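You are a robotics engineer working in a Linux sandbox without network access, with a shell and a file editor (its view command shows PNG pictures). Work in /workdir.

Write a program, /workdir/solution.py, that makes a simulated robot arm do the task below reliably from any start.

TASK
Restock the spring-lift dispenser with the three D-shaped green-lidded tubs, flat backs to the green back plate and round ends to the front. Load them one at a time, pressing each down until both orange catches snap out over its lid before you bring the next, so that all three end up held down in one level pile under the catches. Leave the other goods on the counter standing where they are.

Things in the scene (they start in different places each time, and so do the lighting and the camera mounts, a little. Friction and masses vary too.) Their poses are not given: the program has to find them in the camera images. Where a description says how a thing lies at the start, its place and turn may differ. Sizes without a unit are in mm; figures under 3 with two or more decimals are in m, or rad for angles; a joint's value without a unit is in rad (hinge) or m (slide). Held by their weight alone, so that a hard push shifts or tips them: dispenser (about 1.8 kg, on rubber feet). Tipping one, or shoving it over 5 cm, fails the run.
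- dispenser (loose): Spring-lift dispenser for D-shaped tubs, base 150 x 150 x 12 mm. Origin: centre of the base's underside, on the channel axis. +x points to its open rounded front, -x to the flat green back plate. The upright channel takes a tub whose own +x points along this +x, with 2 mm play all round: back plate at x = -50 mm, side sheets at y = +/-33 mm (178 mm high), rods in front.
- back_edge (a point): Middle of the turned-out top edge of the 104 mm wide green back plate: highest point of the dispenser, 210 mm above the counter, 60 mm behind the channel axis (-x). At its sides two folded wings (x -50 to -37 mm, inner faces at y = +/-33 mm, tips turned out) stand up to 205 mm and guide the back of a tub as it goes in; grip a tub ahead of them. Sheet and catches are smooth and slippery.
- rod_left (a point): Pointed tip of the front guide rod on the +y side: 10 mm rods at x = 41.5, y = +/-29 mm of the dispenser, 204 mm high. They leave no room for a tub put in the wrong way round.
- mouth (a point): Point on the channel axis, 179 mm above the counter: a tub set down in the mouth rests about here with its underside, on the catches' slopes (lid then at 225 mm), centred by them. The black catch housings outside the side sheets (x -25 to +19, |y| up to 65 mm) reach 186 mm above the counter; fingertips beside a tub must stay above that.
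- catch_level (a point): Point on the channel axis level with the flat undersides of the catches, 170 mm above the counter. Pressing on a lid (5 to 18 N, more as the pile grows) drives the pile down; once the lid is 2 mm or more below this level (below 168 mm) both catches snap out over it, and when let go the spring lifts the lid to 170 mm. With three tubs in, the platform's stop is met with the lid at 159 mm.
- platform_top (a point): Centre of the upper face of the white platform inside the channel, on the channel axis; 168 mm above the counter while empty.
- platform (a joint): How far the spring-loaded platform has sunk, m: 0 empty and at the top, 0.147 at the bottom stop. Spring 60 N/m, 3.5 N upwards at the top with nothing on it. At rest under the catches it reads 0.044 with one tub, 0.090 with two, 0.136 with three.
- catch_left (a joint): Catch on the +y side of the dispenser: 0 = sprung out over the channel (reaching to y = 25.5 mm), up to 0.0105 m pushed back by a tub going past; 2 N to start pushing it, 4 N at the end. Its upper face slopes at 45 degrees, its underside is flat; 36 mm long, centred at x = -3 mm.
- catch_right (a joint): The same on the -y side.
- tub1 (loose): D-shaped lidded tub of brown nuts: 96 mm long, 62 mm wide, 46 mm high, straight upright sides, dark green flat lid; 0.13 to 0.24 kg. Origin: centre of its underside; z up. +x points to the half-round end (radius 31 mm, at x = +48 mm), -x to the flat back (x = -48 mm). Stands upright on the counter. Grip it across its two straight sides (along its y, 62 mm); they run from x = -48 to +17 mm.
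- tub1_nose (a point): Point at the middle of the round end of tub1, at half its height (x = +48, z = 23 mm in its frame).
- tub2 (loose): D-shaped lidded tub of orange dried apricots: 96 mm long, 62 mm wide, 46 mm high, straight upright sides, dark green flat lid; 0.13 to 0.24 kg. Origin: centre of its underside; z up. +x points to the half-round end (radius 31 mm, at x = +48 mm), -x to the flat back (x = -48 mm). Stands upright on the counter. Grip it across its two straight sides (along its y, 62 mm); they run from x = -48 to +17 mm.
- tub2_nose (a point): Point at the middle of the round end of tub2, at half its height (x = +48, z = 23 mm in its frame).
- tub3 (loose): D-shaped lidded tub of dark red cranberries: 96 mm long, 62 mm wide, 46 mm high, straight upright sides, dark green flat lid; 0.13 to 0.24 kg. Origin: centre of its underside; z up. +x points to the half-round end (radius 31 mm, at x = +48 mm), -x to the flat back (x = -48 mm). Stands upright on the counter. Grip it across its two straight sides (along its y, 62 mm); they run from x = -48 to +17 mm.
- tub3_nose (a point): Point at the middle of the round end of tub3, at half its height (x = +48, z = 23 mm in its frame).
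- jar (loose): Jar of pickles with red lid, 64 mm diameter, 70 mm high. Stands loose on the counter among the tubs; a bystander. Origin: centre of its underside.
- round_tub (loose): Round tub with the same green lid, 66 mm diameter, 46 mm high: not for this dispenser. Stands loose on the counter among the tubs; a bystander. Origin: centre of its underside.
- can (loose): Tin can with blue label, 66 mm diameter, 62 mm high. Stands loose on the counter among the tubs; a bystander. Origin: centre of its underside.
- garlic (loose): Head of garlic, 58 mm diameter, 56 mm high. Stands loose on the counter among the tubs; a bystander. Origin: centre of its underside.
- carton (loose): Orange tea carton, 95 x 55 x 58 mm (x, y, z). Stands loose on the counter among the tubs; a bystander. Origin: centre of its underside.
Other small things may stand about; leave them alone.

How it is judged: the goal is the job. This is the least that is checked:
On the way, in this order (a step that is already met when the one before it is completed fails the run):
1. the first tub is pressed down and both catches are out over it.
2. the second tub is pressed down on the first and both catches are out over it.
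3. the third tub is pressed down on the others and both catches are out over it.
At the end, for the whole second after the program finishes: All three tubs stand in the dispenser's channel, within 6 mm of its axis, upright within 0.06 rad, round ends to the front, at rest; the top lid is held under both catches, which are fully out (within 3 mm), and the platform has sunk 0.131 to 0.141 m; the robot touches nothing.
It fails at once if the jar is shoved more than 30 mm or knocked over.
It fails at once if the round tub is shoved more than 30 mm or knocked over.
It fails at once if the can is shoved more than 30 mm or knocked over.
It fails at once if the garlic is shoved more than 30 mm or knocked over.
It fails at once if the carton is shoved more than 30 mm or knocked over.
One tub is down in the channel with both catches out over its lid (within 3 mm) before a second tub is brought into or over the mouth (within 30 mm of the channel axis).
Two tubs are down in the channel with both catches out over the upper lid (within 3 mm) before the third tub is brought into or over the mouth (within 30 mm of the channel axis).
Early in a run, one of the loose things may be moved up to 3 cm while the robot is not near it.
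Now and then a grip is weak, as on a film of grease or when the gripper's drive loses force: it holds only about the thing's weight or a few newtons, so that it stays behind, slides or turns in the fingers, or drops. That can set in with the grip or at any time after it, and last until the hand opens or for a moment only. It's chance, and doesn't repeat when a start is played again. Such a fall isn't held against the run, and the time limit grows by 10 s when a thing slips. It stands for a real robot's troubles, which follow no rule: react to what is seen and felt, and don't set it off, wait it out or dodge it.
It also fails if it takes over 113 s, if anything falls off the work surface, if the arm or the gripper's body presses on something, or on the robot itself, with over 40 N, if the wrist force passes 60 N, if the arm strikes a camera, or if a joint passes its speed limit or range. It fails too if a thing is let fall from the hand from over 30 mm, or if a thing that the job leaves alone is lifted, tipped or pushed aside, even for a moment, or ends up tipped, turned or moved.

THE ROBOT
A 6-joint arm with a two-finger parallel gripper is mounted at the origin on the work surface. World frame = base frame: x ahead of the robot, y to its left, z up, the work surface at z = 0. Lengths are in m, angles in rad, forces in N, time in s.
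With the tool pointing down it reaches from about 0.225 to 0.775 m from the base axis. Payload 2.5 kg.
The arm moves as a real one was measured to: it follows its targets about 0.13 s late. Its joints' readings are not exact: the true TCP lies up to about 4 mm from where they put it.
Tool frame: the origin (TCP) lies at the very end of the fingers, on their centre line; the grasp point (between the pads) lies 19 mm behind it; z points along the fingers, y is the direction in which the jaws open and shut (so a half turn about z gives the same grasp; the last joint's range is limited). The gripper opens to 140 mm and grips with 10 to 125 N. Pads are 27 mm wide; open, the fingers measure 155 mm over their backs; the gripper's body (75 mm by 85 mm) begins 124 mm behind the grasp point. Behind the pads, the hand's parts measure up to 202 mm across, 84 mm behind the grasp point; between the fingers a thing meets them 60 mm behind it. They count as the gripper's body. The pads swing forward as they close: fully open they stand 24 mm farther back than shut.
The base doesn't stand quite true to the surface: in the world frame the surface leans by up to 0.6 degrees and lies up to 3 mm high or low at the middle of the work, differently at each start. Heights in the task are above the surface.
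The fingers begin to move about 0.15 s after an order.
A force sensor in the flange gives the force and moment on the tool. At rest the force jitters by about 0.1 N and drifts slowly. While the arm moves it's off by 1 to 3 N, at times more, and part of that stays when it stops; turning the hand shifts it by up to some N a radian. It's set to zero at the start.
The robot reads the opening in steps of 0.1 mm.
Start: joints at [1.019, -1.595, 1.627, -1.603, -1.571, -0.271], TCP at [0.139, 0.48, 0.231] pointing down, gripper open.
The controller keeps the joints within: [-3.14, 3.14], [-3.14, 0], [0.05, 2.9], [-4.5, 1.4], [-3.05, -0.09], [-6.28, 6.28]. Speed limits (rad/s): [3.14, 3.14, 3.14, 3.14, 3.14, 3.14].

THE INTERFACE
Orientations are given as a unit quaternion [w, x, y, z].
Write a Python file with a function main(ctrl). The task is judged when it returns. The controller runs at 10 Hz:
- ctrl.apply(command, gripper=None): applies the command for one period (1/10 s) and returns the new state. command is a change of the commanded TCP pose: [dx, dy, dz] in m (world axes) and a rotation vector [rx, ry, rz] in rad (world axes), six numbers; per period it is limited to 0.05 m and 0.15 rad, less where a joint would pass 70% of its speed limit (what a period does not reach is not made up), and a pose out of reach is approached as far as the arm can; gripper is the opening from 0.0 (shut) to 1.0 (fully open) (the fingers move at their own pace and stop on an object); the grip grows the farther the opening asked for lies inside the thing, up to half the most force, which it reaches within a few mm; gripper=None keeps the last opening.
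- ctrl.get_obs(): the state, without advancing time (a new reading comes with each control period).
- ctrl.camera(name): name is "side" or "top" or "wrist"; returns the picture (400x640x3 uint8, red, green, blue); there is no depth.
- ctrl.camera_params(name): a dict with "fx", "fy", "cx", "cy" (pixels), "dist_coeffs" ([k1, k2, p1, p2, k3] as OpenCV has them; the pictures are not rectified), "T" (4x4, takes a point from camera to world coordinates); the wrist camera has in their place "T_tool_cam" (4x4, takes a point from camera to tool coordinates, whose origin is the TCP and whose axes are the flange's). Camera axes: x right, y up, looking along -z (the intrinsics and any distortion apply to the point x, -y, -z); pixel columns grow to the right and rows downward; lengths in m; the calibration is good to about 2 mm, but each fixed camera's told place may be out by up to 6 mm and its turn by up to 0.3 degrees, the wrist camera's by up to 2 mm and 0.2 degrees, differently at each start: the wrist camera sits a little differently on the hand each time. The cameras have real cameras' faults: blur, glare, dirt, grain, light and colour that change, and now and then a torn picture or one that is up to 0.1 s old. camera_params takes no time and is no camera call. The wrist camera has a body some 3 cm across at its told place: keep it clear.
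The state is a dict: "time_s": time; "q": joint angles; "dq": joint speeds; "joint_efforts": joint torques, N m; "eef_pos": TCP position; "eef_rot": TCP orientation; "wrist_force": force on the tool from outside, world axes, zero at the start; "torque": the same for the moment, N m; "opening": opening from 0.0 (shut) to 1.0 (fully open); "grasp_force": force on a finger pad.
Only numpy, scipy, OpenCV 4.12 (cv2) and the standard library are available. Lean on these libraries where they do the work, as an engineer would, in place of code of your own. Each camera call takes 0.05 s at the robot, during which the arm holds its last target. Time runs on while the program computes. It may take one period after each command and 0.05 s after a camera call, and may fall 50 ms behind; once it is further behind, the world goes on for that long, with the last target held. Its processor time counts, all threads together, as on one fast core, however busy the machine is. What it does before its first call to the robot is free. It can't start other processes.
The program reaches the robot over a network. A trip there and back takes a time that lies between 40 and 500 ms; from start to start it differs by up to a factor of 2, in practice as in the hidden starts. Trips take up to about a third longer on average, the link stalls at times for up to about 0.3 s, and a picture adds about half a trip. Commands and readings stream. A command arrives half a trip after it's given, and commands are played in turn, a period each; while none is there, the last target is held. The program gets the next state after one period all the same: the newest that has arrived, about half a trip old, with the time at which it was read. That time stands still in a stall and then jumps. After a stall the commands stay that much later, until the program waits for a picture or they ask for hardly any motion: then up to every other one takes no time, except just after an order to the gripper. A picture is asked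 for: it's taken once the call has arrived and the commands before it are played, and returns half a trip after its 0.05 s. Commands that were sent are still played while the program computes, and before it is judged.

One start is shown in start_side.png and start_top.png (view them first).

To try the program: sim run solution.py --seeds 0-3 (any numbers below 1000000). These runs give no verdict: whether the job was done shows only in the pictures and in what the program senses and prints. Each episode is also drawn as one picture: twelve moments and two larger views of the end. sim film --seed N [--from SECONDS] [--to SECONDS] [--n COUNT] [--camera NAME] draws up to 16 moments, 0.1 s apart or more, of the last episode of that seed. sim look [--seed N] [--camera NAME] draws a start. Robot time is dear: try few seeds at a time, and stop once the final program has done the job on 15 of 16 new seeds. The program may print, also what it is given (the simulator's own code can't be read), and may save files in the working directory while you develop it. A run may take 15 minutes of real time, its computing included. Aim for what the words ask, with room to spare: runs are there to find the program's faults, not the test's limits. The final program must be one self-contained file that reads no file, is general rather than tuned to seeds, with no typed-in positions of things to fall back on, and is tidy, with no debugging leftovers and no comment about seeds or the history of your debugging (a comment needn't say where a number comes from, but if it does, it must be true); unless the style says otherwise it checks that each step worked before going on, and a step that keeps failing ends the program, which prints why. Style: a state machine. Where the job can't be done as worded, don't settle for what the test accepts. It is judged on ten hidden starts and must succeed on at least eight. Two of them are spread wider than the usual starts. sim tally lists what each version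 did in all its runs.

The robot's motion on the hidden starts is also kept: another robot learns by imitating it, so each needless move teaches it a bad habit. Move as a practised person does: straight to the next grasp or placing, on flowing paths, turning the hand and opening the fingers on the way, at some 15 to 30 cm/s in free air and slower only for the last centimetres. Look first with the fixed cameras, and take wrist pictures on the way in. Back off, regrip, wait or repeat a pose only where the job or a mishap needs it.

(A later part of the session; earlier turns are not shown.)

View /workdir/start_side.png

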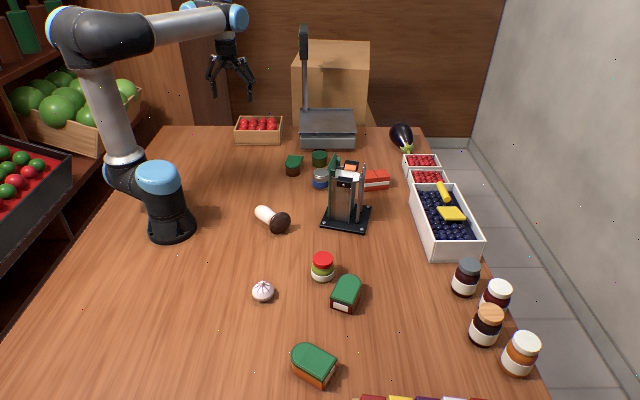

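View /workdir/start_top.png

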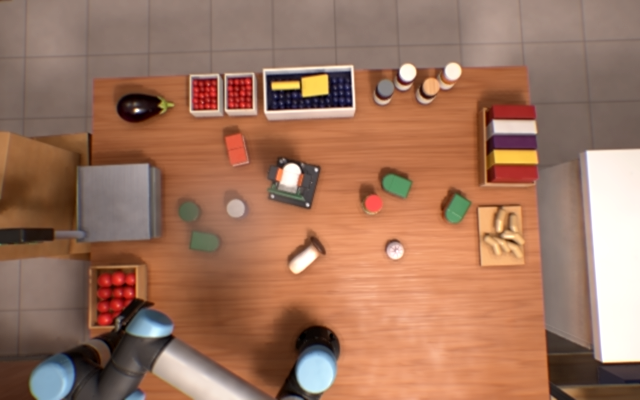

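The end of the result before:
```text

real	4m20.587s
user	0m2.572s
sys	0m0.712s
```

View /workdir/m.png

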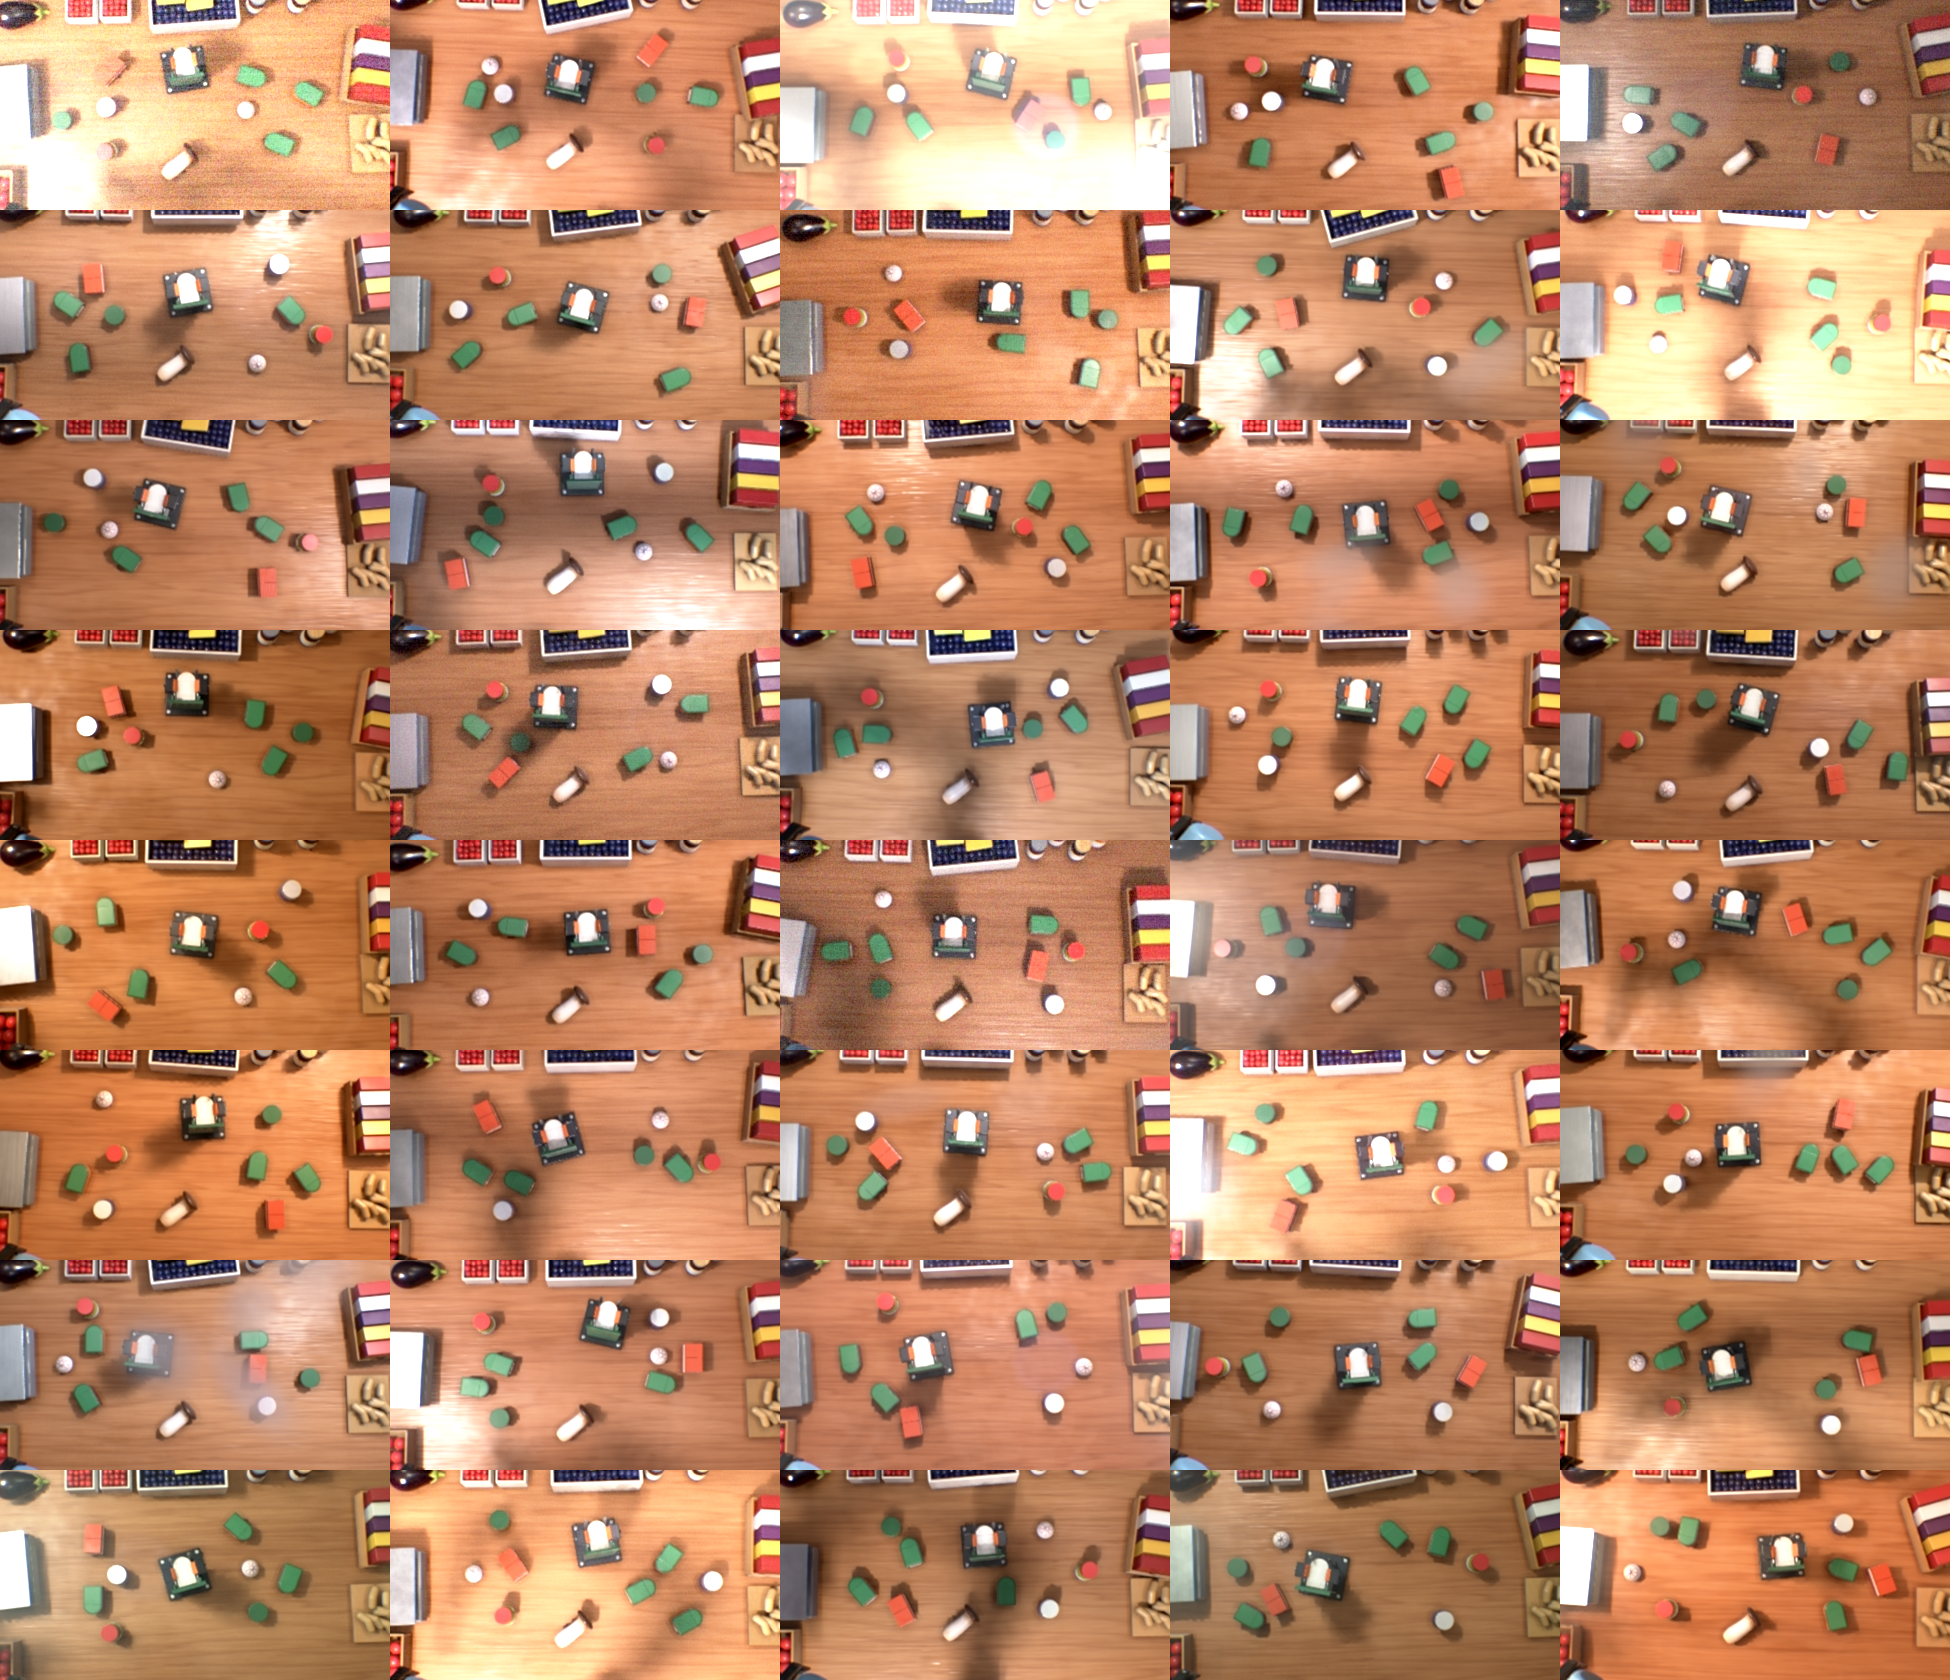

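```bash
cd /workdir; cat > solution.py <<'E'
"""Restock the spring-lift dispenser with three D-shaped tubs.

The top camera gives the rough layout. The wrist camera measures each tub on the way
in, and then the held tub and the dispenser in one picture, so that the errors of the
camera mount and of the arm cancel. A tub is set into the mouth and let go, and is then
pressed down with the shut fingers until both catches are seen out over its lid.
"""
from collections import Counter, namedtuple

import cv2
import numpy as np
from scipy.ndimage import gaussian_filter1d, map_coordinates
from scipy.optimize import least_squares
from scipy.spatial.transform import Rotation

cv2.setNumThreads(1)
MM = 1e-3

# The things.
TUB_COUNT = 3
TUB_WIDTH = 0.062
TUB_HEIGHT = 0.046
TUB_CENTRE_X = -0.003       # its centre of area, and the middle of the catches
CATCH_LEVEL = 0.170
CATCH_GAP = 0.051           # between the two catches when both are out
HOUSING_TOP = 0.186

# How the job is done.
FULL_OPENING = 0.140
PICK_OPENING = 0.079
GRIP_OPENING = 0.057
GRIP_DEPTH = 0.025          # TCP below the lid
LOOK_HEIGHT = 0.130         # TCP, for the picture of a tub on the counter
GOODS_CLEARANCE = 0.125     # TCP, for a held tub to pass over the other goods
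EMPTY_HEIGHT = 0.240        # TCP, for the empty hand to pass over the dispenser
CARRY_HEIGHT = 0.260        # TCP, for a held tub to pass over the dispenser
KEEP_OUT = 0.180            # radius about the dispenser in which those two heights apply
PRESS_LEVEL = 0.164
FAST, BRISK, SLOW = 0.27, 0.15, 0.05
TURN_RATE = 1.25
YAW_LIMIT = 4.2             # keeps the last joint well inside its range
PERIOD = 0.1
MAX_TRIES = 4
WORK_AREA = (0.12, 0.78, -0.62, 0.62)


# ---------------------------------------------------------------- geometry

def frame(position=(0, 0, 0), yaw=0.0, pitch=0.0, roll=0.0):
    T = np.eye(4)
    T[:3, :3] = Rotation.from_euler("ZYX", [yaw, pitch, roll]).as_matrix()
    T[:3, 3] = position
    return T


def transform(T, points):
    return np.asarray(points, float) @ T[:3, :3].T + T[:3, 3]


def yaw_of(T):
    return np.arctan2(T[1, 0], T[0, 0])


def wrap(angle):
    return (angle + np.pi) % (2 * np.pi) - np.pi


def flat_distance(a, b):
    return np.hypot(a[0] - b[0], a[1] - b[1])


def rectangle(x0, x1, y0, y1):
    """Anticlockwise outline, from sizes in mm."""
    y0, y1 = sorted((y0, y1))
    return np.array([(x0, y0), (x1, y0), (x1, y1), (x0, y1)]) * MM


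def circle(x, y, radius, count=24):
    a = np.linspace(0, 2 * np.pi, count, endpoint=False)
    return np.c_[x + radius * np.cos(a), y + radius * np.sin(a)] * MM


def d_shape(margin=0.0):
    a = np.linspace(-np.pi / 2, np.pi / 2, 25)
    r, back = 31 + margin, -48 - margin
    return np.vstack([(back, -r), np.c_[17 + r * np.cos(a), r * np.sin(a)], (back, r)]) * MM


def at_height(outline, z):
    return np.c_[outline, np.full(len(outline), z * MM)]


def prism(outline, z0, z1):
    return np.vstack([at_height(outline, z0), at_height(outline, z1)])


# ---------------------------------------------------------------- models

GREEN, COOL, BRIGHT = range(3)      # colour cues; each is higher inside an edge than outside
Edges = namedtuple("Edges", "top bottom normal cue")


def silhouette(outline, z0, z1, cue, spacing=4 * MM, sides=None):
    """Sample points along the upper and lower rims of an upright prism."""
    points, normals = [], []
    for i in range(len(outline)) if sides is None else sides:
        start, side = outline[i], outline[(i + 1) % len(outline)] - outline[i]
        length = np.linalg.norm(side)
        count = max(1, round(length / spacing))
        points += [start + side * (k + 0.5) / count for k in range(count)]
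        normals += [(side[1] / length, -side[0] / length, 0)] * count
    return Edges(at_height(points, z1), at_height(points, z0), np.array(normals),
                 np.full(len(points), cue))


BASE = rectangle(-75, 75, -75, 75)
HOUSINGS = [rectangle(-25, 19, s * 35, s * 65) for s in (-1, 1)]
LID_EDGES = silhouette(d_shape(), 38, 46, GREEN)
DISPENSER_EDGES = Edges(*map(np.concatenate, zip(
    silhouette(BASE, 3, 12, COOL, 7 * MM),
    silhouette(rectangle(-61, -55, -52, 52), 209, 209, GREEN, 3 * MM, sides=(0, 2, 3)),
    *[silhouette(h, 168, 186, COOL, 2.5 * MM) for h in HOUSINGS],
    *[silhouette(circle(x, y, 6, 10), 14, 14, BRIGHT) for x in (-63, 63) for y in (-63, 63)])))
DISPENSER_TOWER = [
    prism(d_shape(5), 12, 178), prism(rectangle(-54, -48, -54, 54), 12, 200),
    prism(rectangle(-63, -48, -54, 54), 195, 211),
    *[prism(rectangle(-27, 21, s * 33, s * 68), 165, 187) for s in (-1, 1)],
    *[prism(circle(41.5, s * 29, 7, 8), 12, 204) for s in (-1, 1)]]
DISPENSER_FACES = [
    (at_height(BASE, 12), (45, 45, 50)),
    (prism(rectangle(-60, -50, -52, 52), 100, 210), (50, 100, 70)),
    (at_height(d_shape(-3), 168), (230, 230, 230)),
    *[(at_height(rectangle(-21, 15, s * 25, s * 35), 175), (230, 120, 60)) for s in (-1, 1)],
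    *[(at_height(h, 186), (60, 60, 65)) for h in HOUSINGS]]


def hand_solids(opening):
    """Convex pieces that cover the fingers, in the tool frame."""
    half = opening / MM / 2
    return [solid for s in (-1, 1) for solid in (
        prism(rectangle(-15, 15, s * (half - 1), s * (half + 10)), -70, 0),
        prism(rectangle(-18, 18, s * (half - 5), s * (half + 33)), -95, -60),
        prism(rectangle(-20, 20, s * (half - 22), s * (half + 33)), -140, -90))]


# ---------------------------------------------------------------- vision

class View:
    """One picture, its colour cues, and the camera's pose when it was taken."""

    def __init__(self, image, params, camera_pose):
        self.image = image
        self.pose = camera_pose @ np.diag([1.0, -1.0, -1.0, 1.0])
        self.inverse = np.linalg.inv(self.pose)
        self.K = np.array([[params["fx"], 0, params["cx"]], [0, params["fy"], params["cy"]], [0, 0, 1]])
        self.distortion = np.asarray(params["dist_coeffs"], float)
        r, g, b = cv2.split(cv2.GaussianBlur(image.astype(np.float32), (0, 0), 0.7))
        self.cues = [(g - r) / (g + r + 30), (b - r) / (b + r + 30), 0.3 * np.log(r + g + b + 300)]
        self.hidden = np.zeros(image.shape[:2], np.uint8)
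        cv2.rectangle(self.hidden, (0, 0), (image.shape[1] - 1, image.shape[0] - 1), 1, 5)

    def project(self, points):
        local = transform(self.inverse, points)
        if self.distortion.any():
            pixels = cv2.projectPoints(local.reshape(-1, 3), np.zeros(3), np.zeros(3), self.K, self.distortion)[0]
            return pixels.reshape(*local.shape[:-1], 2)
        return local[..., :2] / np.maximum(local[..., 2:], 0.01) * self.K[[0, 1], [0, 1]] + self.K[:2, 2]

    def cover(self, pose, solids):
        """Mask of the pixels that these convex solids cover."""
        mask = np.zeros_like(self.hidden)
        for solid in solids:
            fill(mask, self.project(transform(pose, solid)), 1)
        return mask

    def hide(self, pose, solids):
        self.hidden |= self.cover(pose, solids)

    def plan(self, layers, area, z, step):
        """Resample picture layers on the level plane z: columns along x, rows along y."""
        coarse = 4
        x, y = np.meshgrid(*[np.arange(low, high, coarse * step) + (coarse - 1) * step / 2
                             for low, high in (area[:2], area[2:])])
        pixels = self.project(np.dstack([x, y, np.full_like(x, z)])).astype(np.float32)
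        pixels = cv2.resize(pixels, None, fx=coarse, fy=coarse)
        return [cv2.remap(layer, pixels, None, cv2.INTER_LINEAR, borderMode=cv2.BORDER_REPLICATE)
                for layer in layers]


def fill(canvas, pixels, colour, line=cv2.LINE_8):
    cv2.fillConvexPoly(canvas, cv2.convexHull(np.int32(np.round(pixels * 16))), colour, line, 4)


def lookup(layer, pixels):
    """Values at the nearest pixels."""
    index = np.rint(pixels).astype(int)
    return layer[index[..., 1].clip(0, layer.shape[0] - 1), index[..., 0].clip(0, layer.shape[1] - 1)]


def spot_tubs(view, area, floor):
    """Rough poses of the tubs that stand at the height floor within area, best match first."""
    step, half = 3 * MM, 23
    area = np.add(area, np.array([-1, 1, -1, 1]) * half * step)
    green, hidden = view.plan([view.cues[GREEN], view.hidden], area, floor + TUB_HEIGHT, step)
    counter = min(np.median(green), 0.0)
    green = np.where(hidden, counter, green.clip(counter, 0.15)).astype(np.float32)

    def match(outline, yaw):
        template = np.zeros((2 * half + 1,) * 2, np.float32)
        fill(template, transform(frame(yaw=yaw), at_height(outline, 0))[:, :2] / step + half, 1)
        rim = cv2.dilate(template, cv2.getStructuringElement(cv2.MORPH_ELLIPSE, (7, 7))) - template
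        return cv2.filter2D(green, -1, template / template.sum() - rim / rim.sum())

    yaws = np.radians(np.arange(0, 360, 10))
    scores = np.array([match(d_shape(-0.5), yaw) for yaw in yaws])
    best = scores.max(axis=0)
    round_lid = cv2.dilate(match(circle(0, 0, 32.5), 0), np.ones((11, 11), np.uint8))
    peaks = (best == cv2.dilate(best, np.ones((27, 27), np.uint8))) & (best > np.maximum(round_lid, 0.04))
    peaks &= cv2.blur(green, (13, 13)) > 0.02
    rows, columns = np.nonzero(peaks[half:-half, half:-half])
    found = sorted(zip(rows + half, columns + half), key=lambda cell: -best[cell])
    return [frame((area[0] + c * step, area[2] + r * step, floor), yaws[scores[:, r, c].argmax()])
            for r, c in found]


def spot_dispenser(view):
    """Rough pose of the dispenser in the top picture, or None: matches a drawing of it."""
    x0, x1, y0, y1 = WORK_AREA
    area, place, yaw = WORK_AREA, np.array([(x0 + x1) / 2, (y0 + y1) / 2, 0.0]), 0.0
    eye = view.pose[:3, 3]
    for step, turns in ((8 * MM, range(0, 360, 20)), (3 * MM, range(-24, 25, 4))):
        plan, = view.plan([cv2.GaussianBlur(view.image, (0, 0), step / 0.008)], area, CATCH_LEVEL, step)
        half, matches = round(0.1 / step), []
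        counter = np.median(plan, axis=(0, 1))
        for turn in yaw + np.radians(turns):
            drawing = np.full((2 * half + 1, 2 * half + 1, 3), counter, np.uint8)
            for face, colour in DISPENSER_FACES:
                rays = transform(frame(place, turn), face) - eye
                seen = eye + rays * (CATCH_LEVEL - eye[2]) / rays[:, 2:]
                fill(drawing, (seen - place)[:, :2] / step + half, colour)
            _, score, _, corner = cv2.minMaxLoc(cv2.matchTemplate(
                plan, cv2.GaussianBlur(drawing, (0, 0), 0.8), cv2.TM_CCOEFF_NORMED))
            matches.append((score, turn, corner))
        score, yaw, corner = max(matches)
        place = np.array([area[0] + (corner[0] + half) * step, area[2] + (corner[1] + half) * step, 0.0])
        area = area_about(place, 0.14)
    return frame(place, wrap(yaw)) if score > 0.45 else None


def area_about(point, reach):
    return point[0] - reach, point[0] + reach, point[1] - reach, point[1] + reach


def seen_edges(view, edges, pose, tower):
    """The model's outline as this camera sees it: points, outward normals in the picture, cues."""
    eye = transform(np.linalg.inv(pose), view.pose[:3, 3])
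    facing = np.sum((eye - edges.top) * edges.normal, axis=1) > 0
    points = np.where(facing[:, None], edges.bottom, edges.top)
    pixels = view.project(transform(pose, points))
    along = view.project(transform(pose, points + np.cross((0, 0, MM), edges.normal))) - pixels
    normals = np.c_[-along[:, 1], along[:, 0]] / np.linalg.norm(along, axis=1, keepdims=True)
    keep = (points[:, 2] > 0.1) | (lookup(view.cover(pose, tower), pixels) == 0)
    return points[keep], normals[keep], edges.cue[keep]


def search_edges(view, edges, poses, shifts, tower=()):
    """Of all the poses, each moved by all the shifts, the one whose outline fits the picture best."""
    free = cv2.dilate(view.hidden, np.ones((5, 5), np.uint8)) == 0
    slopes = {}
    for cue in set(edges.cue):
        smooth = cv2.GaussianBlur(view.cues[cue], (0, 0), 2.5)
        slopes[cue] = np.dstack([cv2.Sobel(smooth, -1, dx, 1 - dx, scale=1 / 8) * free for dx in (1, 0)])
    best, best_score = None, -np.inf
    for pose in poses:
        points, normals, cues = seen_edges(view, edges, pose, tower)
        scores = np.zeros(len(shifts))
        for cue, slope in slopes.items():
            pixels = view.project(transform(pose, points[cues == cue]) + shifts[:, None])
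            fall = -np.einsum("snk,nk->sn", lookup(slope, pixels), normals[cues == cue])
            scores += np.tanh(fall / 0.02).sum(axis=1)
        if scores.max() > best_score:
            best, best_score = frame(shifts[scores.argmax()]) @ pose, scores.max()
    return best


def shift_grid(u, v, reach, step):
    ticks = np.arange(-reach, reach + step / 2, step)
    return (ticks[:, None, None] * np.asarray(u) + ticks[None, :, None] * np.asarray(v)).reshape(-1, 3)


def find_steps(view, pixels, normals, cues, reach):
    """For each pixel: how far along its normal the cue falls most steeply, and if that is a clear edge."""
    step, pad = 0.5, 4
    ticks = np.arange(-reach - pad * step, reach + (pad + 0.5) * step, step)
    tangents = normals[:, ::-1] * (1, -1)
    spots = (pixels[:, None, None] + normals[:, None, None] * ticks[:, None, None]
             + tangents[:, None, None] * np.array([-1.5, 0, 1.5])[:, None])
    profiles = np.zeros(spots.shape[:2])
    for cue in set(cues):
        chosen = spots[cues == cue]
        profiles[cues == cue] = map_coordinates(
            view.cues[cue], [chosen[..., 1], chosen[..., 0]], order=1, mode="nearest").mean(axis=2)
    fall = -gaussian_filter1d(profiles, 1.2, axis=1, order=1) / step
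    peak = fall[:, pad:-pad].argmax(axis=1) + pad
    before, top, after = (fall[np.arange(len(fall)), peak + k] for k in (-1, 0, 1))
    offsets = ticks[peak] + step * 0.5 * (after - before) / np.maximum(2 * top - before - after, 1e-9)
    return offsets, (top > 0.012) & (top >= before) & (top >= after)


Fit = namedtuple("Fit", "pose share points")    # share of the visible outline that was found, and its points


def fit_edges(view, edges, start, spread, tower=()):
    """Refine a pose on the picture's edges. spread: how far it may move along and turn about its own axes."""
    def moved(change):
        change = change * spread
        return start @ frame(change[:3], *change[:2:-1])

    change = np.zeros(6)
    for reach in (8, 4, 2.5):
        points, normals, cues = seen_edges(view, edges, moved(change), tower)
        pixels = view.project(transform(moved(change), points))
        visible = lookup(view.hidden, pixels) == 0
        offsets, clear = find_steps(view, pixels, normals, cues, reach)
        use = visible & clear
        if use.sum() < 20:
            return Fit(start, 0.0, points[:0])
        points, normals, targets = points[use], normals[use], (pixels + normals * offsets[:, None])[use]

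        def residuals(c):
            return np.r_[np.sum((view.project(transform(moved(c), points)) - targets) * normals, axis=1), c]

        def loss(z):
            """Cauchy for the edges, quadratic for the six terms that hold the pose near its start."""
            rho = np.array([np.log1p(z), 1 / (1 + z), -1 / (1 + z) ** 2])
            rho[:, -6:] = z[-6:], np.ones(6), np.zeros(6)
            return rho

        result = least_squares(residuals, change, loss=loss, f_scale=reach / 3, max_nfev=15, ftol=1e-3)
        change = result.x
    good = np.abs(result.fun[:-6]) < 1.5
    return Fit(moved(change), good.sum() / visible.sum(), points[good])


def measure_standing_tub(view, guess):
    """Pose of the tub that stands near guess, or None."""
    spread = np.array([0.01, 0.01, 0.01, 0.004, 0.004, 0.2])
    spots = spot_tubs(view, area_about(guess[:3, 3], 0.055), guess[2, 3])
    if not spots:
        return None
    spot = min(spots, key=lambda s: flat_distance(s[:3, 3], guess[:3, 3]))
    fit = fit_edges(view, LID_EDGES, spot, spread)
    return fit.pose if fit.share > 0.75 else None


def measure_held_tub(view, guess):
    """Pose of the tub between the fingers, where it may have slid or turned, or None."""
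    spread = np.array([0.01, 0.003, 0.01, 0.004, 0.1, 0.01])
    fit = fit_edges(view, LID_EDGES, guess, spread)
    if fit.share < 0.75:
        lid = frame((0, 0, TUB_HEIGHT))
        poses = [guess @ lid @ frame(pitch=p) @ np.linalg.inv(lid) for p in np.arange(-0.7, 0.71, 0.1)]
        guess = search_edges(view, LID_EDGES, poses, shift_grid(guess[:3, 0], guess[:3, 2], 0.03, 3 * MM))
        fit = fit_edges(view, LID_EDGES, guess, spread)
    return fit.pose if fit.share > 0.65 else None


def measure_dispenser(view, guess):
    """Pose of the dispenser, which may stand some centimetres from guess, or None."""
    spread = np.array([0.01, 0.01, 0.01, 0.01, 0.01, 0.1])
    poses = [guess @ frame(yaw=turn) for turn in np.arange(-0.15, 0.16, 0.05)]
    shifts = shift_grid((1, 0, 0), (0, 1, 0), 0.044, 4 * MM)
    start = search_edges(view, DISPENSER_EDGES, poses, shifts, DISPENSER_TOWER)
    fit = fit_edges(view, DISPENSER_EDGES, start, spread, DISPENSER_TOWER)
    return fit.pose if fit.share > 0.5 and np.sum(fit.points[:, 2] > 0.1) >= 20 else None


def measure_catch_gap(view, dispenser):
    """Width of the green lid that shows between the two catches, or None."""
    y = np.arange(16, 38, 0.25) * MM
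    x = np.arange(-4, 12, 1.0) * MM
    gap = 0.0
    for side in (-1, 1):
        grid = np.stack(np.broadcast_arrays(x[:, None], side * y, CATCH_LEVEL), axis=-1)
        pixels = view.project(transform(dispenser, grid))
        profile = map_coordinates(view.cues[GREEN], [pixels[..., 1], pixels[..., 0]], order=1).mean(axis=0)
        fall = -gaussian_filter1d(profile, 2, order=1)
        if fall.max() < 0.003:
            return None
        gap += y[fall.argmax()]
    return gap


# ---------------------------------------------------------------- the arm

def tool_frame(pose):
    """Frame of the tool for a pose (x, y, z, yaw, pitch); with no pitch it points straight down."""
    return frame(pose[:3], pose[3], pose[4], np.pi)


Leg = namedtuple("Leg", "pose speed opening", defaults=[None])  # the opening is ordered as the leg begins


class Arm:
    """Streams smooth paths to the robot and takes its pictures."""

    def __init__(self, ctrl):
        self.ctrl = ctrl
        self.obs = ctrl.get_obs()
        self.target = self.tool()
        self.pose = np.r_[self.target[:3, 3], yaw_of(self.target), 0.0]

    def tool(self):
        T = frame(self.obs["eef_pos"])
        T[:3, :3] = Rotation.from_quat(np.roll(self.obs["eef_rot"], -1)).as_matrix()
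        return T

    def opening(self):
        return self.obs["opening"] * FULL_OPENING

    def force(self):
        return np.array(self.obs["wrist_force"])

    def step(self, pose=None, opening=None):
        if pose is not None:
            self.pose = np.array(pose)
        target = tool_frame(self.pose)
        turn = Rotation.from_matrix(target[:3, :3] @ self.target[:3, :3].T).as_rotvec()
        command = np.r_[target[:3, 3] - self.target[:3, 3], turn]
        self.target = target
        self.obs = self.ctrl.apply(command, None if opening is None else opening / FULL_OPENING)

    def wait(self, done, periods):
        """Hold still until done() or for so many periods; says whether it came true."""
        for _ in range(periods):
            if done():
                return True
            self.step()
        return done()

    def move(self, legs, trouble=None):
        """Run through the legs on one rounded path. Brakes and returns False once trouble() is true."""
        corners = np.array([self.pose] + [leg.pose for leg in legs])
        changes = np.diff(corners, axis=0)
        times = np.r_[0, np.cumsum(1e-3 + np.maximum(
            np.linalg.norm(changes[:, :3], axis=1) / [leg.speed for leg in legs],
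            np.linalg.norm(changes[:, 3:], axis=1) / TURN_RATE))]
        blend = 0.5
        lags, weights = np.linspace(0, blend, 21), np.sin(np.linspace(0, np.pi, 21))
        orders = [(t + blend / 2, leg.opening) for t, leg in zip(times, legs) if leg.opening is not None]
        for t in np.arange(PERIOD, times[-1] + blend + PERIOD, PERIOD):
            pose = np.array([np.average(np.interp(t - lags, times, axis), weights=weights) for axis in corners.T])
            stride = pose - self.pose
            self.step(pose, orders.pop(0)[1] if orders and t >= orders[0][0] else None)
            if trouble and trouble():
                if np.linalg.norm(stride[:3]) > BRISK * PERIOD:
                    for share in (0.6, 0.25):
                        self.step(self.pose + share * stride)
                return False
        return True

    def look(self, name):
        params = self.ctrl.camera_params(name)
        if name != "wrist":
            return View(self.ctrl.camera(name), params, np.array(params["T"]))
        self.step()     # the arm follows late, and must be at rest in the picture
        self.step()
        image = self.ctrl.camera(name)
        self.obs = self.ctrl.get_obs()
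        view = View(image, params, self.tool() @ np.array(params["T_tool_cam"]))
        view.hide(self.tool(), hand_solids(self.opening()))
        return view


# ---------------------------------------------------------------- the job

class GiveUp(Exception):
    pass


class Restock:
    """State machine: each state is a method that does one step, checks it and returns the next state."""

    def __init__(self, ctrl):
        self.arm = Arm(ctrl)
        self.dispenser = None
        self.waiting = []       # rough poses of the tubs still on the counter
        self.tub = None         # where the tub being loaded stood
        self.in_hand = None     # its pose in the tool frame
        self.loaded = 0
        self.failures = Counter()

    def run(self):
        state = self.survey
        while state:
            state = state()

    def retry(self, state, reason):
        self.failures[reason] += 1
        if self.failures[reason] >= MAX_TRIES:
            raise GiveUp(reason)
        print(f"{self.arm.obs['time_s']:.1f} s: {reason}; trying again")
        return state

    # Planning.

    def axis_point(self, height):
        return transform(self.dispenser, (TUB_CENTRE_X, 0, height))

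    def nearest_yaw(self, yaw, period=2 * np.pi):
        """The hand's yaw, equal to yaw up to whole periods, that takes the least turning."""
        options = wrap(yaw) + period * np.arange(-2, 3)
        options = options[np.abs(options) < YAW_LIMIT]
        return options[np.abs(options - self.arm.pose[3]).argmin()]

    def hand_pose_for(self, tub):
        """Pose of the hand that puts the held tub at the given pose."""
        tool = tub @ np.linalg.inv(self.in_hand)
        pitch = -np.arcsin(tool[2, 0])
        pose = np.r_[0, 0, 0, self.nearest_yaw(yaw_of(tool)), pitch if abs(pitch) > 0.03 else 0.0]
        pose[:3] = tub[:3, 3] - (tool_frame(pose) @ self.in_hand)[:3, 3]
        return pose

    def route(self, goal, lift, over, opening=None):
        """Legs that rise to the height lift and go on to goal, passing the dispenser at the height over."""
        start, centre = self.arm.pose.copy(), self.dispenser[:3, 3]
        start[2] = max(start[2], centre[2] + lift)
        line = np.linspace(start, goal, 40)
        near = line[np.linalg.norm(line[:, :2] - centre[:2], axis=1) < KEEP_OUT]
        near[:, 2] = np.maximum(near[:, 2], centre[2] + over)
        corners = np.vstack([start, near[:1], near[-1:], goal])
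        travelled = np.r_[0, np.cumsum(np.linalg.norm(np.diff(corners[:, :3], axis=0), axis=1) + 1e-6)]
        corners[:, 3:] = start[3:] + np.outer(travelled / travelled[-1], goal[3:] - start[3:])
        return [Leg(corner, FAST, opening if i == 1 else None) for i, corner in enumerate(corners)]

    def raised(self, height):
        """The hand's present pose, at this height above the counter."""
        return np.r_[self.arm.pose[:2], self.dispenser[2, 3] + height, self.arm.pose[3:]]

    def tub_gone(self):
        return self.arm.opening() < TUB_WIDTH - 0.004

    def force_guard(self, limit):
        """A test for the wrist force having changed by more than limit from now."""
        rest = self.arm.force()
        return lambda: np.linalg.norm(self.arm.force() - rest) > limit

    # States.

    def survey(self):
        view = self.arm.look("top")
        self.dispenser = spot_dispenser(view)
        if self.dispenser is None:
            return self.retry(self.survey, "the dispenser is not in the top picture")
        self.waiting = [tub for tub in spot_tubs(view, WORK_AREA, 0.0)
                        if flat_distance(tub[:3, 3], self.dispenser[:3, 3]) > 0.1][:TUB_COUNT]
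        return self.approach if self.waiting else self.retry(self.survey, "no tub is in the top picture")

    def approach(self):
        self.waiting.sort(key=lambda tub: flat_distance(tub[:3, 3], self.arm.pose))
        self.tub = self.waiting.pop(0)
        distance = flat_distance(self.tub[:3, 3], self.dispenser[:3, 3])
        height = np.interp(distance, (KEEP_OUT + 0.02, KEEP_OUT + 0.12), (EMPTY_HEIGHT, LOOK_HEIGHT))
        goal = np.r_[self.tub[:2, 3], self.dispenser[2, 3] + height, self.nearest_yaw(yaw_of(self.tub), np.pi), 0]
        lift = EMPTY_HEIGHT if flat_distance(self.arm.pose, self.dispenser[:3, 3]) < KEEP_OUT else LOOK_HEIGHT
        self.arm.move(self.route(goal, lift, EMPTY_HEIGHT, PICK_OPENING))
        return self.sight_tub

    def sight_tub(self):
        tub = measure_standing_tub(self.arm.look("wrist"), self.tub)
        if tub is None:
            return self.retry(self.sight_tub, "the tub is not in the wrist picture")
        self.tub = tub
        return self.grasp

    def grasp(self):
        arm = self.arm
        point = transform(self.tub, (TUB_CENTRE_X, 0, TUB_HEIGHT - GRIP_DEPTH))
        goal = np.r_[point, arm.pose[3] + wrap(2 * (yaw_of(self.tub) - arm.pose[3])) / 2, 0]
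        up = np.array([0, 0, 1, 0, 0])
        legs = [Leg(goal + 0.075 * up, FAST), Leg(goal + 0.015 * up, BRISK), Leg(goal, 1.5 * SLOW)]
        if not arm.move(legs, self.force_guard(15)):
            arm.move([Leg(self.raised(LOOK_HEIGHT), BRISK)])
            return self.retry(self.sight_tub, "the hand met something on the way down")
        arm.step(opening=GRIP_OPENING)
        arm.wait(lambda: arm.obs["grasp_force"] > 8 or self.tub_gone(), 12)
        if abs(arm.opening() - TUB_WIDTH) > 0.004:
            arm.step(opening=PICK_OPENING)
            arm.move([Leg(self.raised(LOOK_HEIGHT), BRISK)])
            return self.retry(self.sight_tub, "the fingers did not close on the tub's sides")
        self.in_hand = np.linalg.inv(tool_frame(goal)) @ self.tub
        return self.carry

    def carry(self):
        goal = self.hand_pose_for(self.dispenser @ frame((0, 0, CARRY_HEIGHT - TUB_HEIGHT + GRIP_DEPTH)))
        if not self.arm.move(self.route(goal, GOODS_CLEARANCE, CARRY_HEIGHT), self.tub_gone):
            return self.retry(self.recover, "the tub slipped out of the hand")
        return self.align

    def align(self):
        view = self.arm.look("wrist")
        if self.tub_gone():
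            return self.retry(self.recover, "the tub slipped out of the hand")
        tub = measure_held_tub(view, self.arm.tool() @ self.in_hand)
        if tub is None:
            return self.retry(self.align, "the held tub is not in the wrist picture")
        self.in_hand = np.linalg.inv(self.arm.tool()) @ tub
        view.hide(tub, [prism(d_shape(1.5), 0, 46)])
        dispenser = measure_dispenser(view, self.dispenser)
        if dispenser is None:
            return self.retry(self.align, "the dispenser is not in the wrist picture")
        self.dispenser = dispenser
        return self.insert

    def insert(self):
        arm, hover = self.arm, self.arm.pose
        above, seated = (self.hand_pose_for(self.dispenser @ frame((0, 0, z))) for z in (0.222, CATCH_LEVEL))
        seated[2] = max(seated[2], self.dispenser[2, 3] + HOUSING_TOP + 0.004)
        if not arm.move([Leg(above, 2 * SLOW), Leg(seated, SLOW)], self.force_guard(22)):
            arm.move([Leg(hover, BRISK)])
            return self.retry(self.align, "the tub jammed in the mouth")
        if self.tub_gone():
            return self.retry(self.recover, "the tub slipped out of the hand")
        arm.step(opening=PICK_OPENING)
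        arm.step()
        return self.press

    def press(self):
        arm = self.arm
        above, touch, down = (np.r_[self.axis_point(z), arm.pose[3], 0] for z in (0.250, 0.225, PRESS_LEVEL))
        arm.move([Leg(above, BRISK), Leg(touch, 1.5 * SLOW, 0.0), Leg(down, SLOW)], self.force_guard(32))
        return self.check_catches

    def check_catches(self):
        gap = measure_catch_gap(self.arm.look("wrist"), self.dispenser)
        if gap is None or abs(gap - CATCH_GAP) > 0.003:
            return self.retry(self.check_catches, "the catches are not both out")
        self.loaded += 1
        self.failures.clear()
        print(f"{self.arm.obs['time_s']:.1f} s: tub {self.loaded} is under both catches")
        return self.approach if self.loaded < TUB_COUNT else self.withdraw

    def withdraw(self):
        self.arm.move([Leg(self.raised(CATCH_LEVEL + 0.002), SLOW), Leg(self.raised(EMPTY_HEIGHT), BRISK)])
        return None

    def recover(self):
        for name in ("wrist", "top", "side"):
            self.arm.look(name)
        raise GiveUp("lost")


def main(ctrl):
    try:
        Restock(ctrl).run()
    except GiveUp as reason:
        print(f"Stopped: {reason}")
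E
cat > t_top.py <<'E'
from solution import *
import pickle,time
P=pickle.load(open('data/start_75801.pkl','rb'))['top_p']
out=[]
for s in range(1,49):
    im=cv2.imread(f'data/top/{s}.png'); t=time.time(); v=View(im[...,::-1].copy(),P,P['T']); D=spot_dispenser(v); t1=time.time(); T=spot_tubs(v,WORK_AREA,0); t2=time.time()
    print(s,None if D is None else np.r_[D[:2,3],yaw_of(D)].round(2),len(T),[round(float(flat_distance(t[:3,3],D[:3,3])),3) for t in T] if D is not None else '',round(t1-t,2),round(t2-t1,2))
    k=1.25;im=cv2.resize(im,None,fx=k,fy=k)
    for i,t in enumerate(T+([D@frame((0,0,.122))] if D is not None else [])): cv2.polylines(im,[np.int32(v.project(transform(t,at_height(d_shape(8),46)))*16*k)],True,(255,0,0) if i<3 else (0,255,255),1,cv2.LINE_AA,4)
    out.append(im[140:380,170:650])
cv2.imwrite('m.png',np.vstack([np.hstack(out[i:i+4]) for i in (4,8,12,24,28,36,44)]))
E
python3 t_top.py
```

View /workdir/m.png

```text
1 [ 0.55  0.06 -2.86] 6 [0.202, 0.397, 0.389, 0.049, 0.049, 0.531] 0.11 0.53
2 [ 0.49 -0.12  2.86] 5 [0.227, 0.365, 0.44, 0.745, 0.049] 0.12 0.47
3 [ 0.61 -0.1   3.07] 6 [0.262, 0.297, 0.442, 0.752, 0.795, 0.03] 0.09 0.43
4 [ 0.58  0.08 -0.28] 3 [0.284, 0.258, 0.52] 0.09 0.43
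5 [0.64 0.   3.  ] 6 [0.227, 0.321, 0.331, 0.048, 0.045, 0.765] 0.12 0.52
6 [ 0.5  -0.01 -0.07] 3 [0.262, 0.481, 0.413] 0.11 0.53
7 [ 0.59 -0.02  2.93] 6 [0.258, 0.178, 0.455, 0.703, 0.748, 0.042] 0.13 0.47
8 [0.58 0.08 0.14] 7 [0.417, 0.418, 0.505, 0.694, 0.65, 0.049, 0.048] 0.1 0.45
9 [ 0.62  0.01 -2.93] 5 [0.227, 0.402, 0.423, 0.042, 0.746] 0.11 0.51
10 [ 0.59  0.03 -0.28] 5 [0.323, 0.463, 0.286, 0.716, 0.05] 0.11 0.52
11 [ 0.61 -0.07  2.93] 3 [0.312, 0.301, 0.463] 0.1 0.51
12 [0.59 0.11 2.86] 7 [0.306, 0.325, 0.436, 0.618, 0.043, 0.662, 0.042] 0.12 0.57
13 [ 0.63 -0.05  3.07] 5 [0.328, 0.452, 0.438, 0.044, 0.043] 0.11 0.57
14 [ 0.57  0.   -2.93] 6 [0.426, 0.355, 0.416, 0.678, 0.042, 0.73] 0.1 0.54
15 [ 0.52 -0.01  2.86] 6 [0.414, 0.209, 0.392, 0.635, 0.682, 0.043] 0.12 0.51
16 [ 0.54 -0.1   3.07] 5 [0.14, 0.277, 0.385, 0.046, 0.039] 0.1 0.53
17 [ 0.62 -0.03  3.07] 7 [0.446, 0.464, 0.427, 0.779, 0.742, 0.044, 0.047] 0.09 0.49
18 [0.62 0.09 2.86] 5 [0.203, 0.392, 0.334, 0.656, 0.037] 0.11 0.51
19 [0.57 0.1  2.86] 6 [0.211, 0.272, 0.377, 0.678, 0.044, 0.045] 0.1 0.58
20 [ 0.67 -0.01  3.07] 9 [0.441, 0.221, 0.408, 0.759, 0.805, 0.045, 0.042, 0.586, 0.66] 0.11 0.58
21 [ 0.56 -0.03  2.93] 4 [0.348, 0.219, 0.399, 0.037] 0.12 0.53
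22 [ 0.51 -0.02  0.07] 4 [0.216, 0.452, 0.259, 0.721] 0.1 0.53
23 [0.55 0.08 2.93] 6 [0.311, 0.242, 0.457, 0.621, 0.575, 0.036] 0.11 0.56
24 [ 0.64  0.01 -3.14] 5 [0.37, 0.237, 0.394, 0.725, 0.039] 0.14 0.53
25 [0.59 0.08 3.07] 6 [0.329, 0.474, 0.278, 0.624, 0.664, 0.042] 0.12 0.6
26 [ 0.53 -0.07  0.07] 9 [0.504, 0.389, 0.284, 0.751, 0.709, 0.049, 0.05, 0.632, 0.637] 0.11 0.55
27 [0.61 0.01 3.  ] 6 [0.437, 0.334, 0.199, 0.71, 0.665, 0.036] 0.11 0.56
28 [ 0.59 -0.01  2.86] 6 [0.286, 0.525, 0.369, 0.04, 0.042, 0.741] 0.11 0.54
29 [ 0.53 -0.01  3.07] 3 [0.243, 0.332, 0.31] 0.11 0.45
30 [ 0.54 -0.03 -3.07] 5 [0.43, 0.255, 0.325, 0.045, 0.048] 0.08 0.48
31 [0.53 0.05 3.07] 7 [0.256, 0.306, 0.409, 0.633, 0.681, 0.05, 0.05] 0.11 0.51
32 [0.63 0.09 3.07] 6 [0.479, 0.423, 0.212, 0.675, 0.048, 0.05] 0.1 0.5
33 [0.61 0.05 2.93] 7 [0.353, 0.254, 0.492, 0.728, 0.688, 0.048, 0.047] 0.11 0.56
34 [ 0.62 -0.05 -3.07] 5 [0.465, 0.24, 0.409, 0.788, 0.743] 0.14 0.56
35 [ 0.56  0.07 -2.86] 5 [0.297, 0.197, 0.424, 0.048, 0.049] 0.12 0.56
36 [0.57 0.01 3.07] 7 [0.457, 0.375, 0.369, 0.699, 0.755, 0.043, 0.042] 0.09 0.54
37 [ 0.5  -0.07 -3.07] 3 [0.212, 0.284, 0.467] 0.11 0.56
38 [ 0.53  0.04 -3.07] 5 [0.241, 0.36, 0.491, 0.585, 0.63] 0.1 0.54
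39 [0.54 0.14 3.07] 6 [0.198, 0.256, 0.36, 0.562, 0.601, 0.446] 0.12 0.56
40 [ 0.64 -0.09  2.79] 5 [0.276, 0.387, 0.487, 0.047, 0.043] 0.11 0.48
41 [ 0.53  0.14 -3.07] 5 [0.265, 0.195, 0.353, 0.549, 0.047] 0.09 0.5
42 [ 0.49  0.   -3.07] 7 [0.22, 0.353, 0.273, 0.64, 0.044, 0.041, 0.696] 0.09 0.52
43 [0.5  0.08 0.14] 6 [0.196, 0.205, 0.455, 0.654, 0.049, 0.051] 0.1 0.56
44 [ 0.5   0.01 -2.86] 5 [0.246, 0.352, 0.321, 0.046, 0.046] 0.09 0.51
45 [ 0.61 -0.06 -3.  ] 6 [0.245, 0.402, 0.219, 0.807, 0.043, 0.044] 0.11 0.5
46 [ 0.6  -0.05 -3.07] 6 [0.165, 0.443, 0.25, 0.725, 0.766, 0.044] 0.08 0.41
47 [ 0.5   0.12 -0.21] 4 [0.415, 0.277, 0.282, 0.054] 0.09 0.42
48 [ 0.56 -0.11 -3.07] 5 [0.208, 0.262, 0.333, 0.775, 0.807] 0.08 0.5
```

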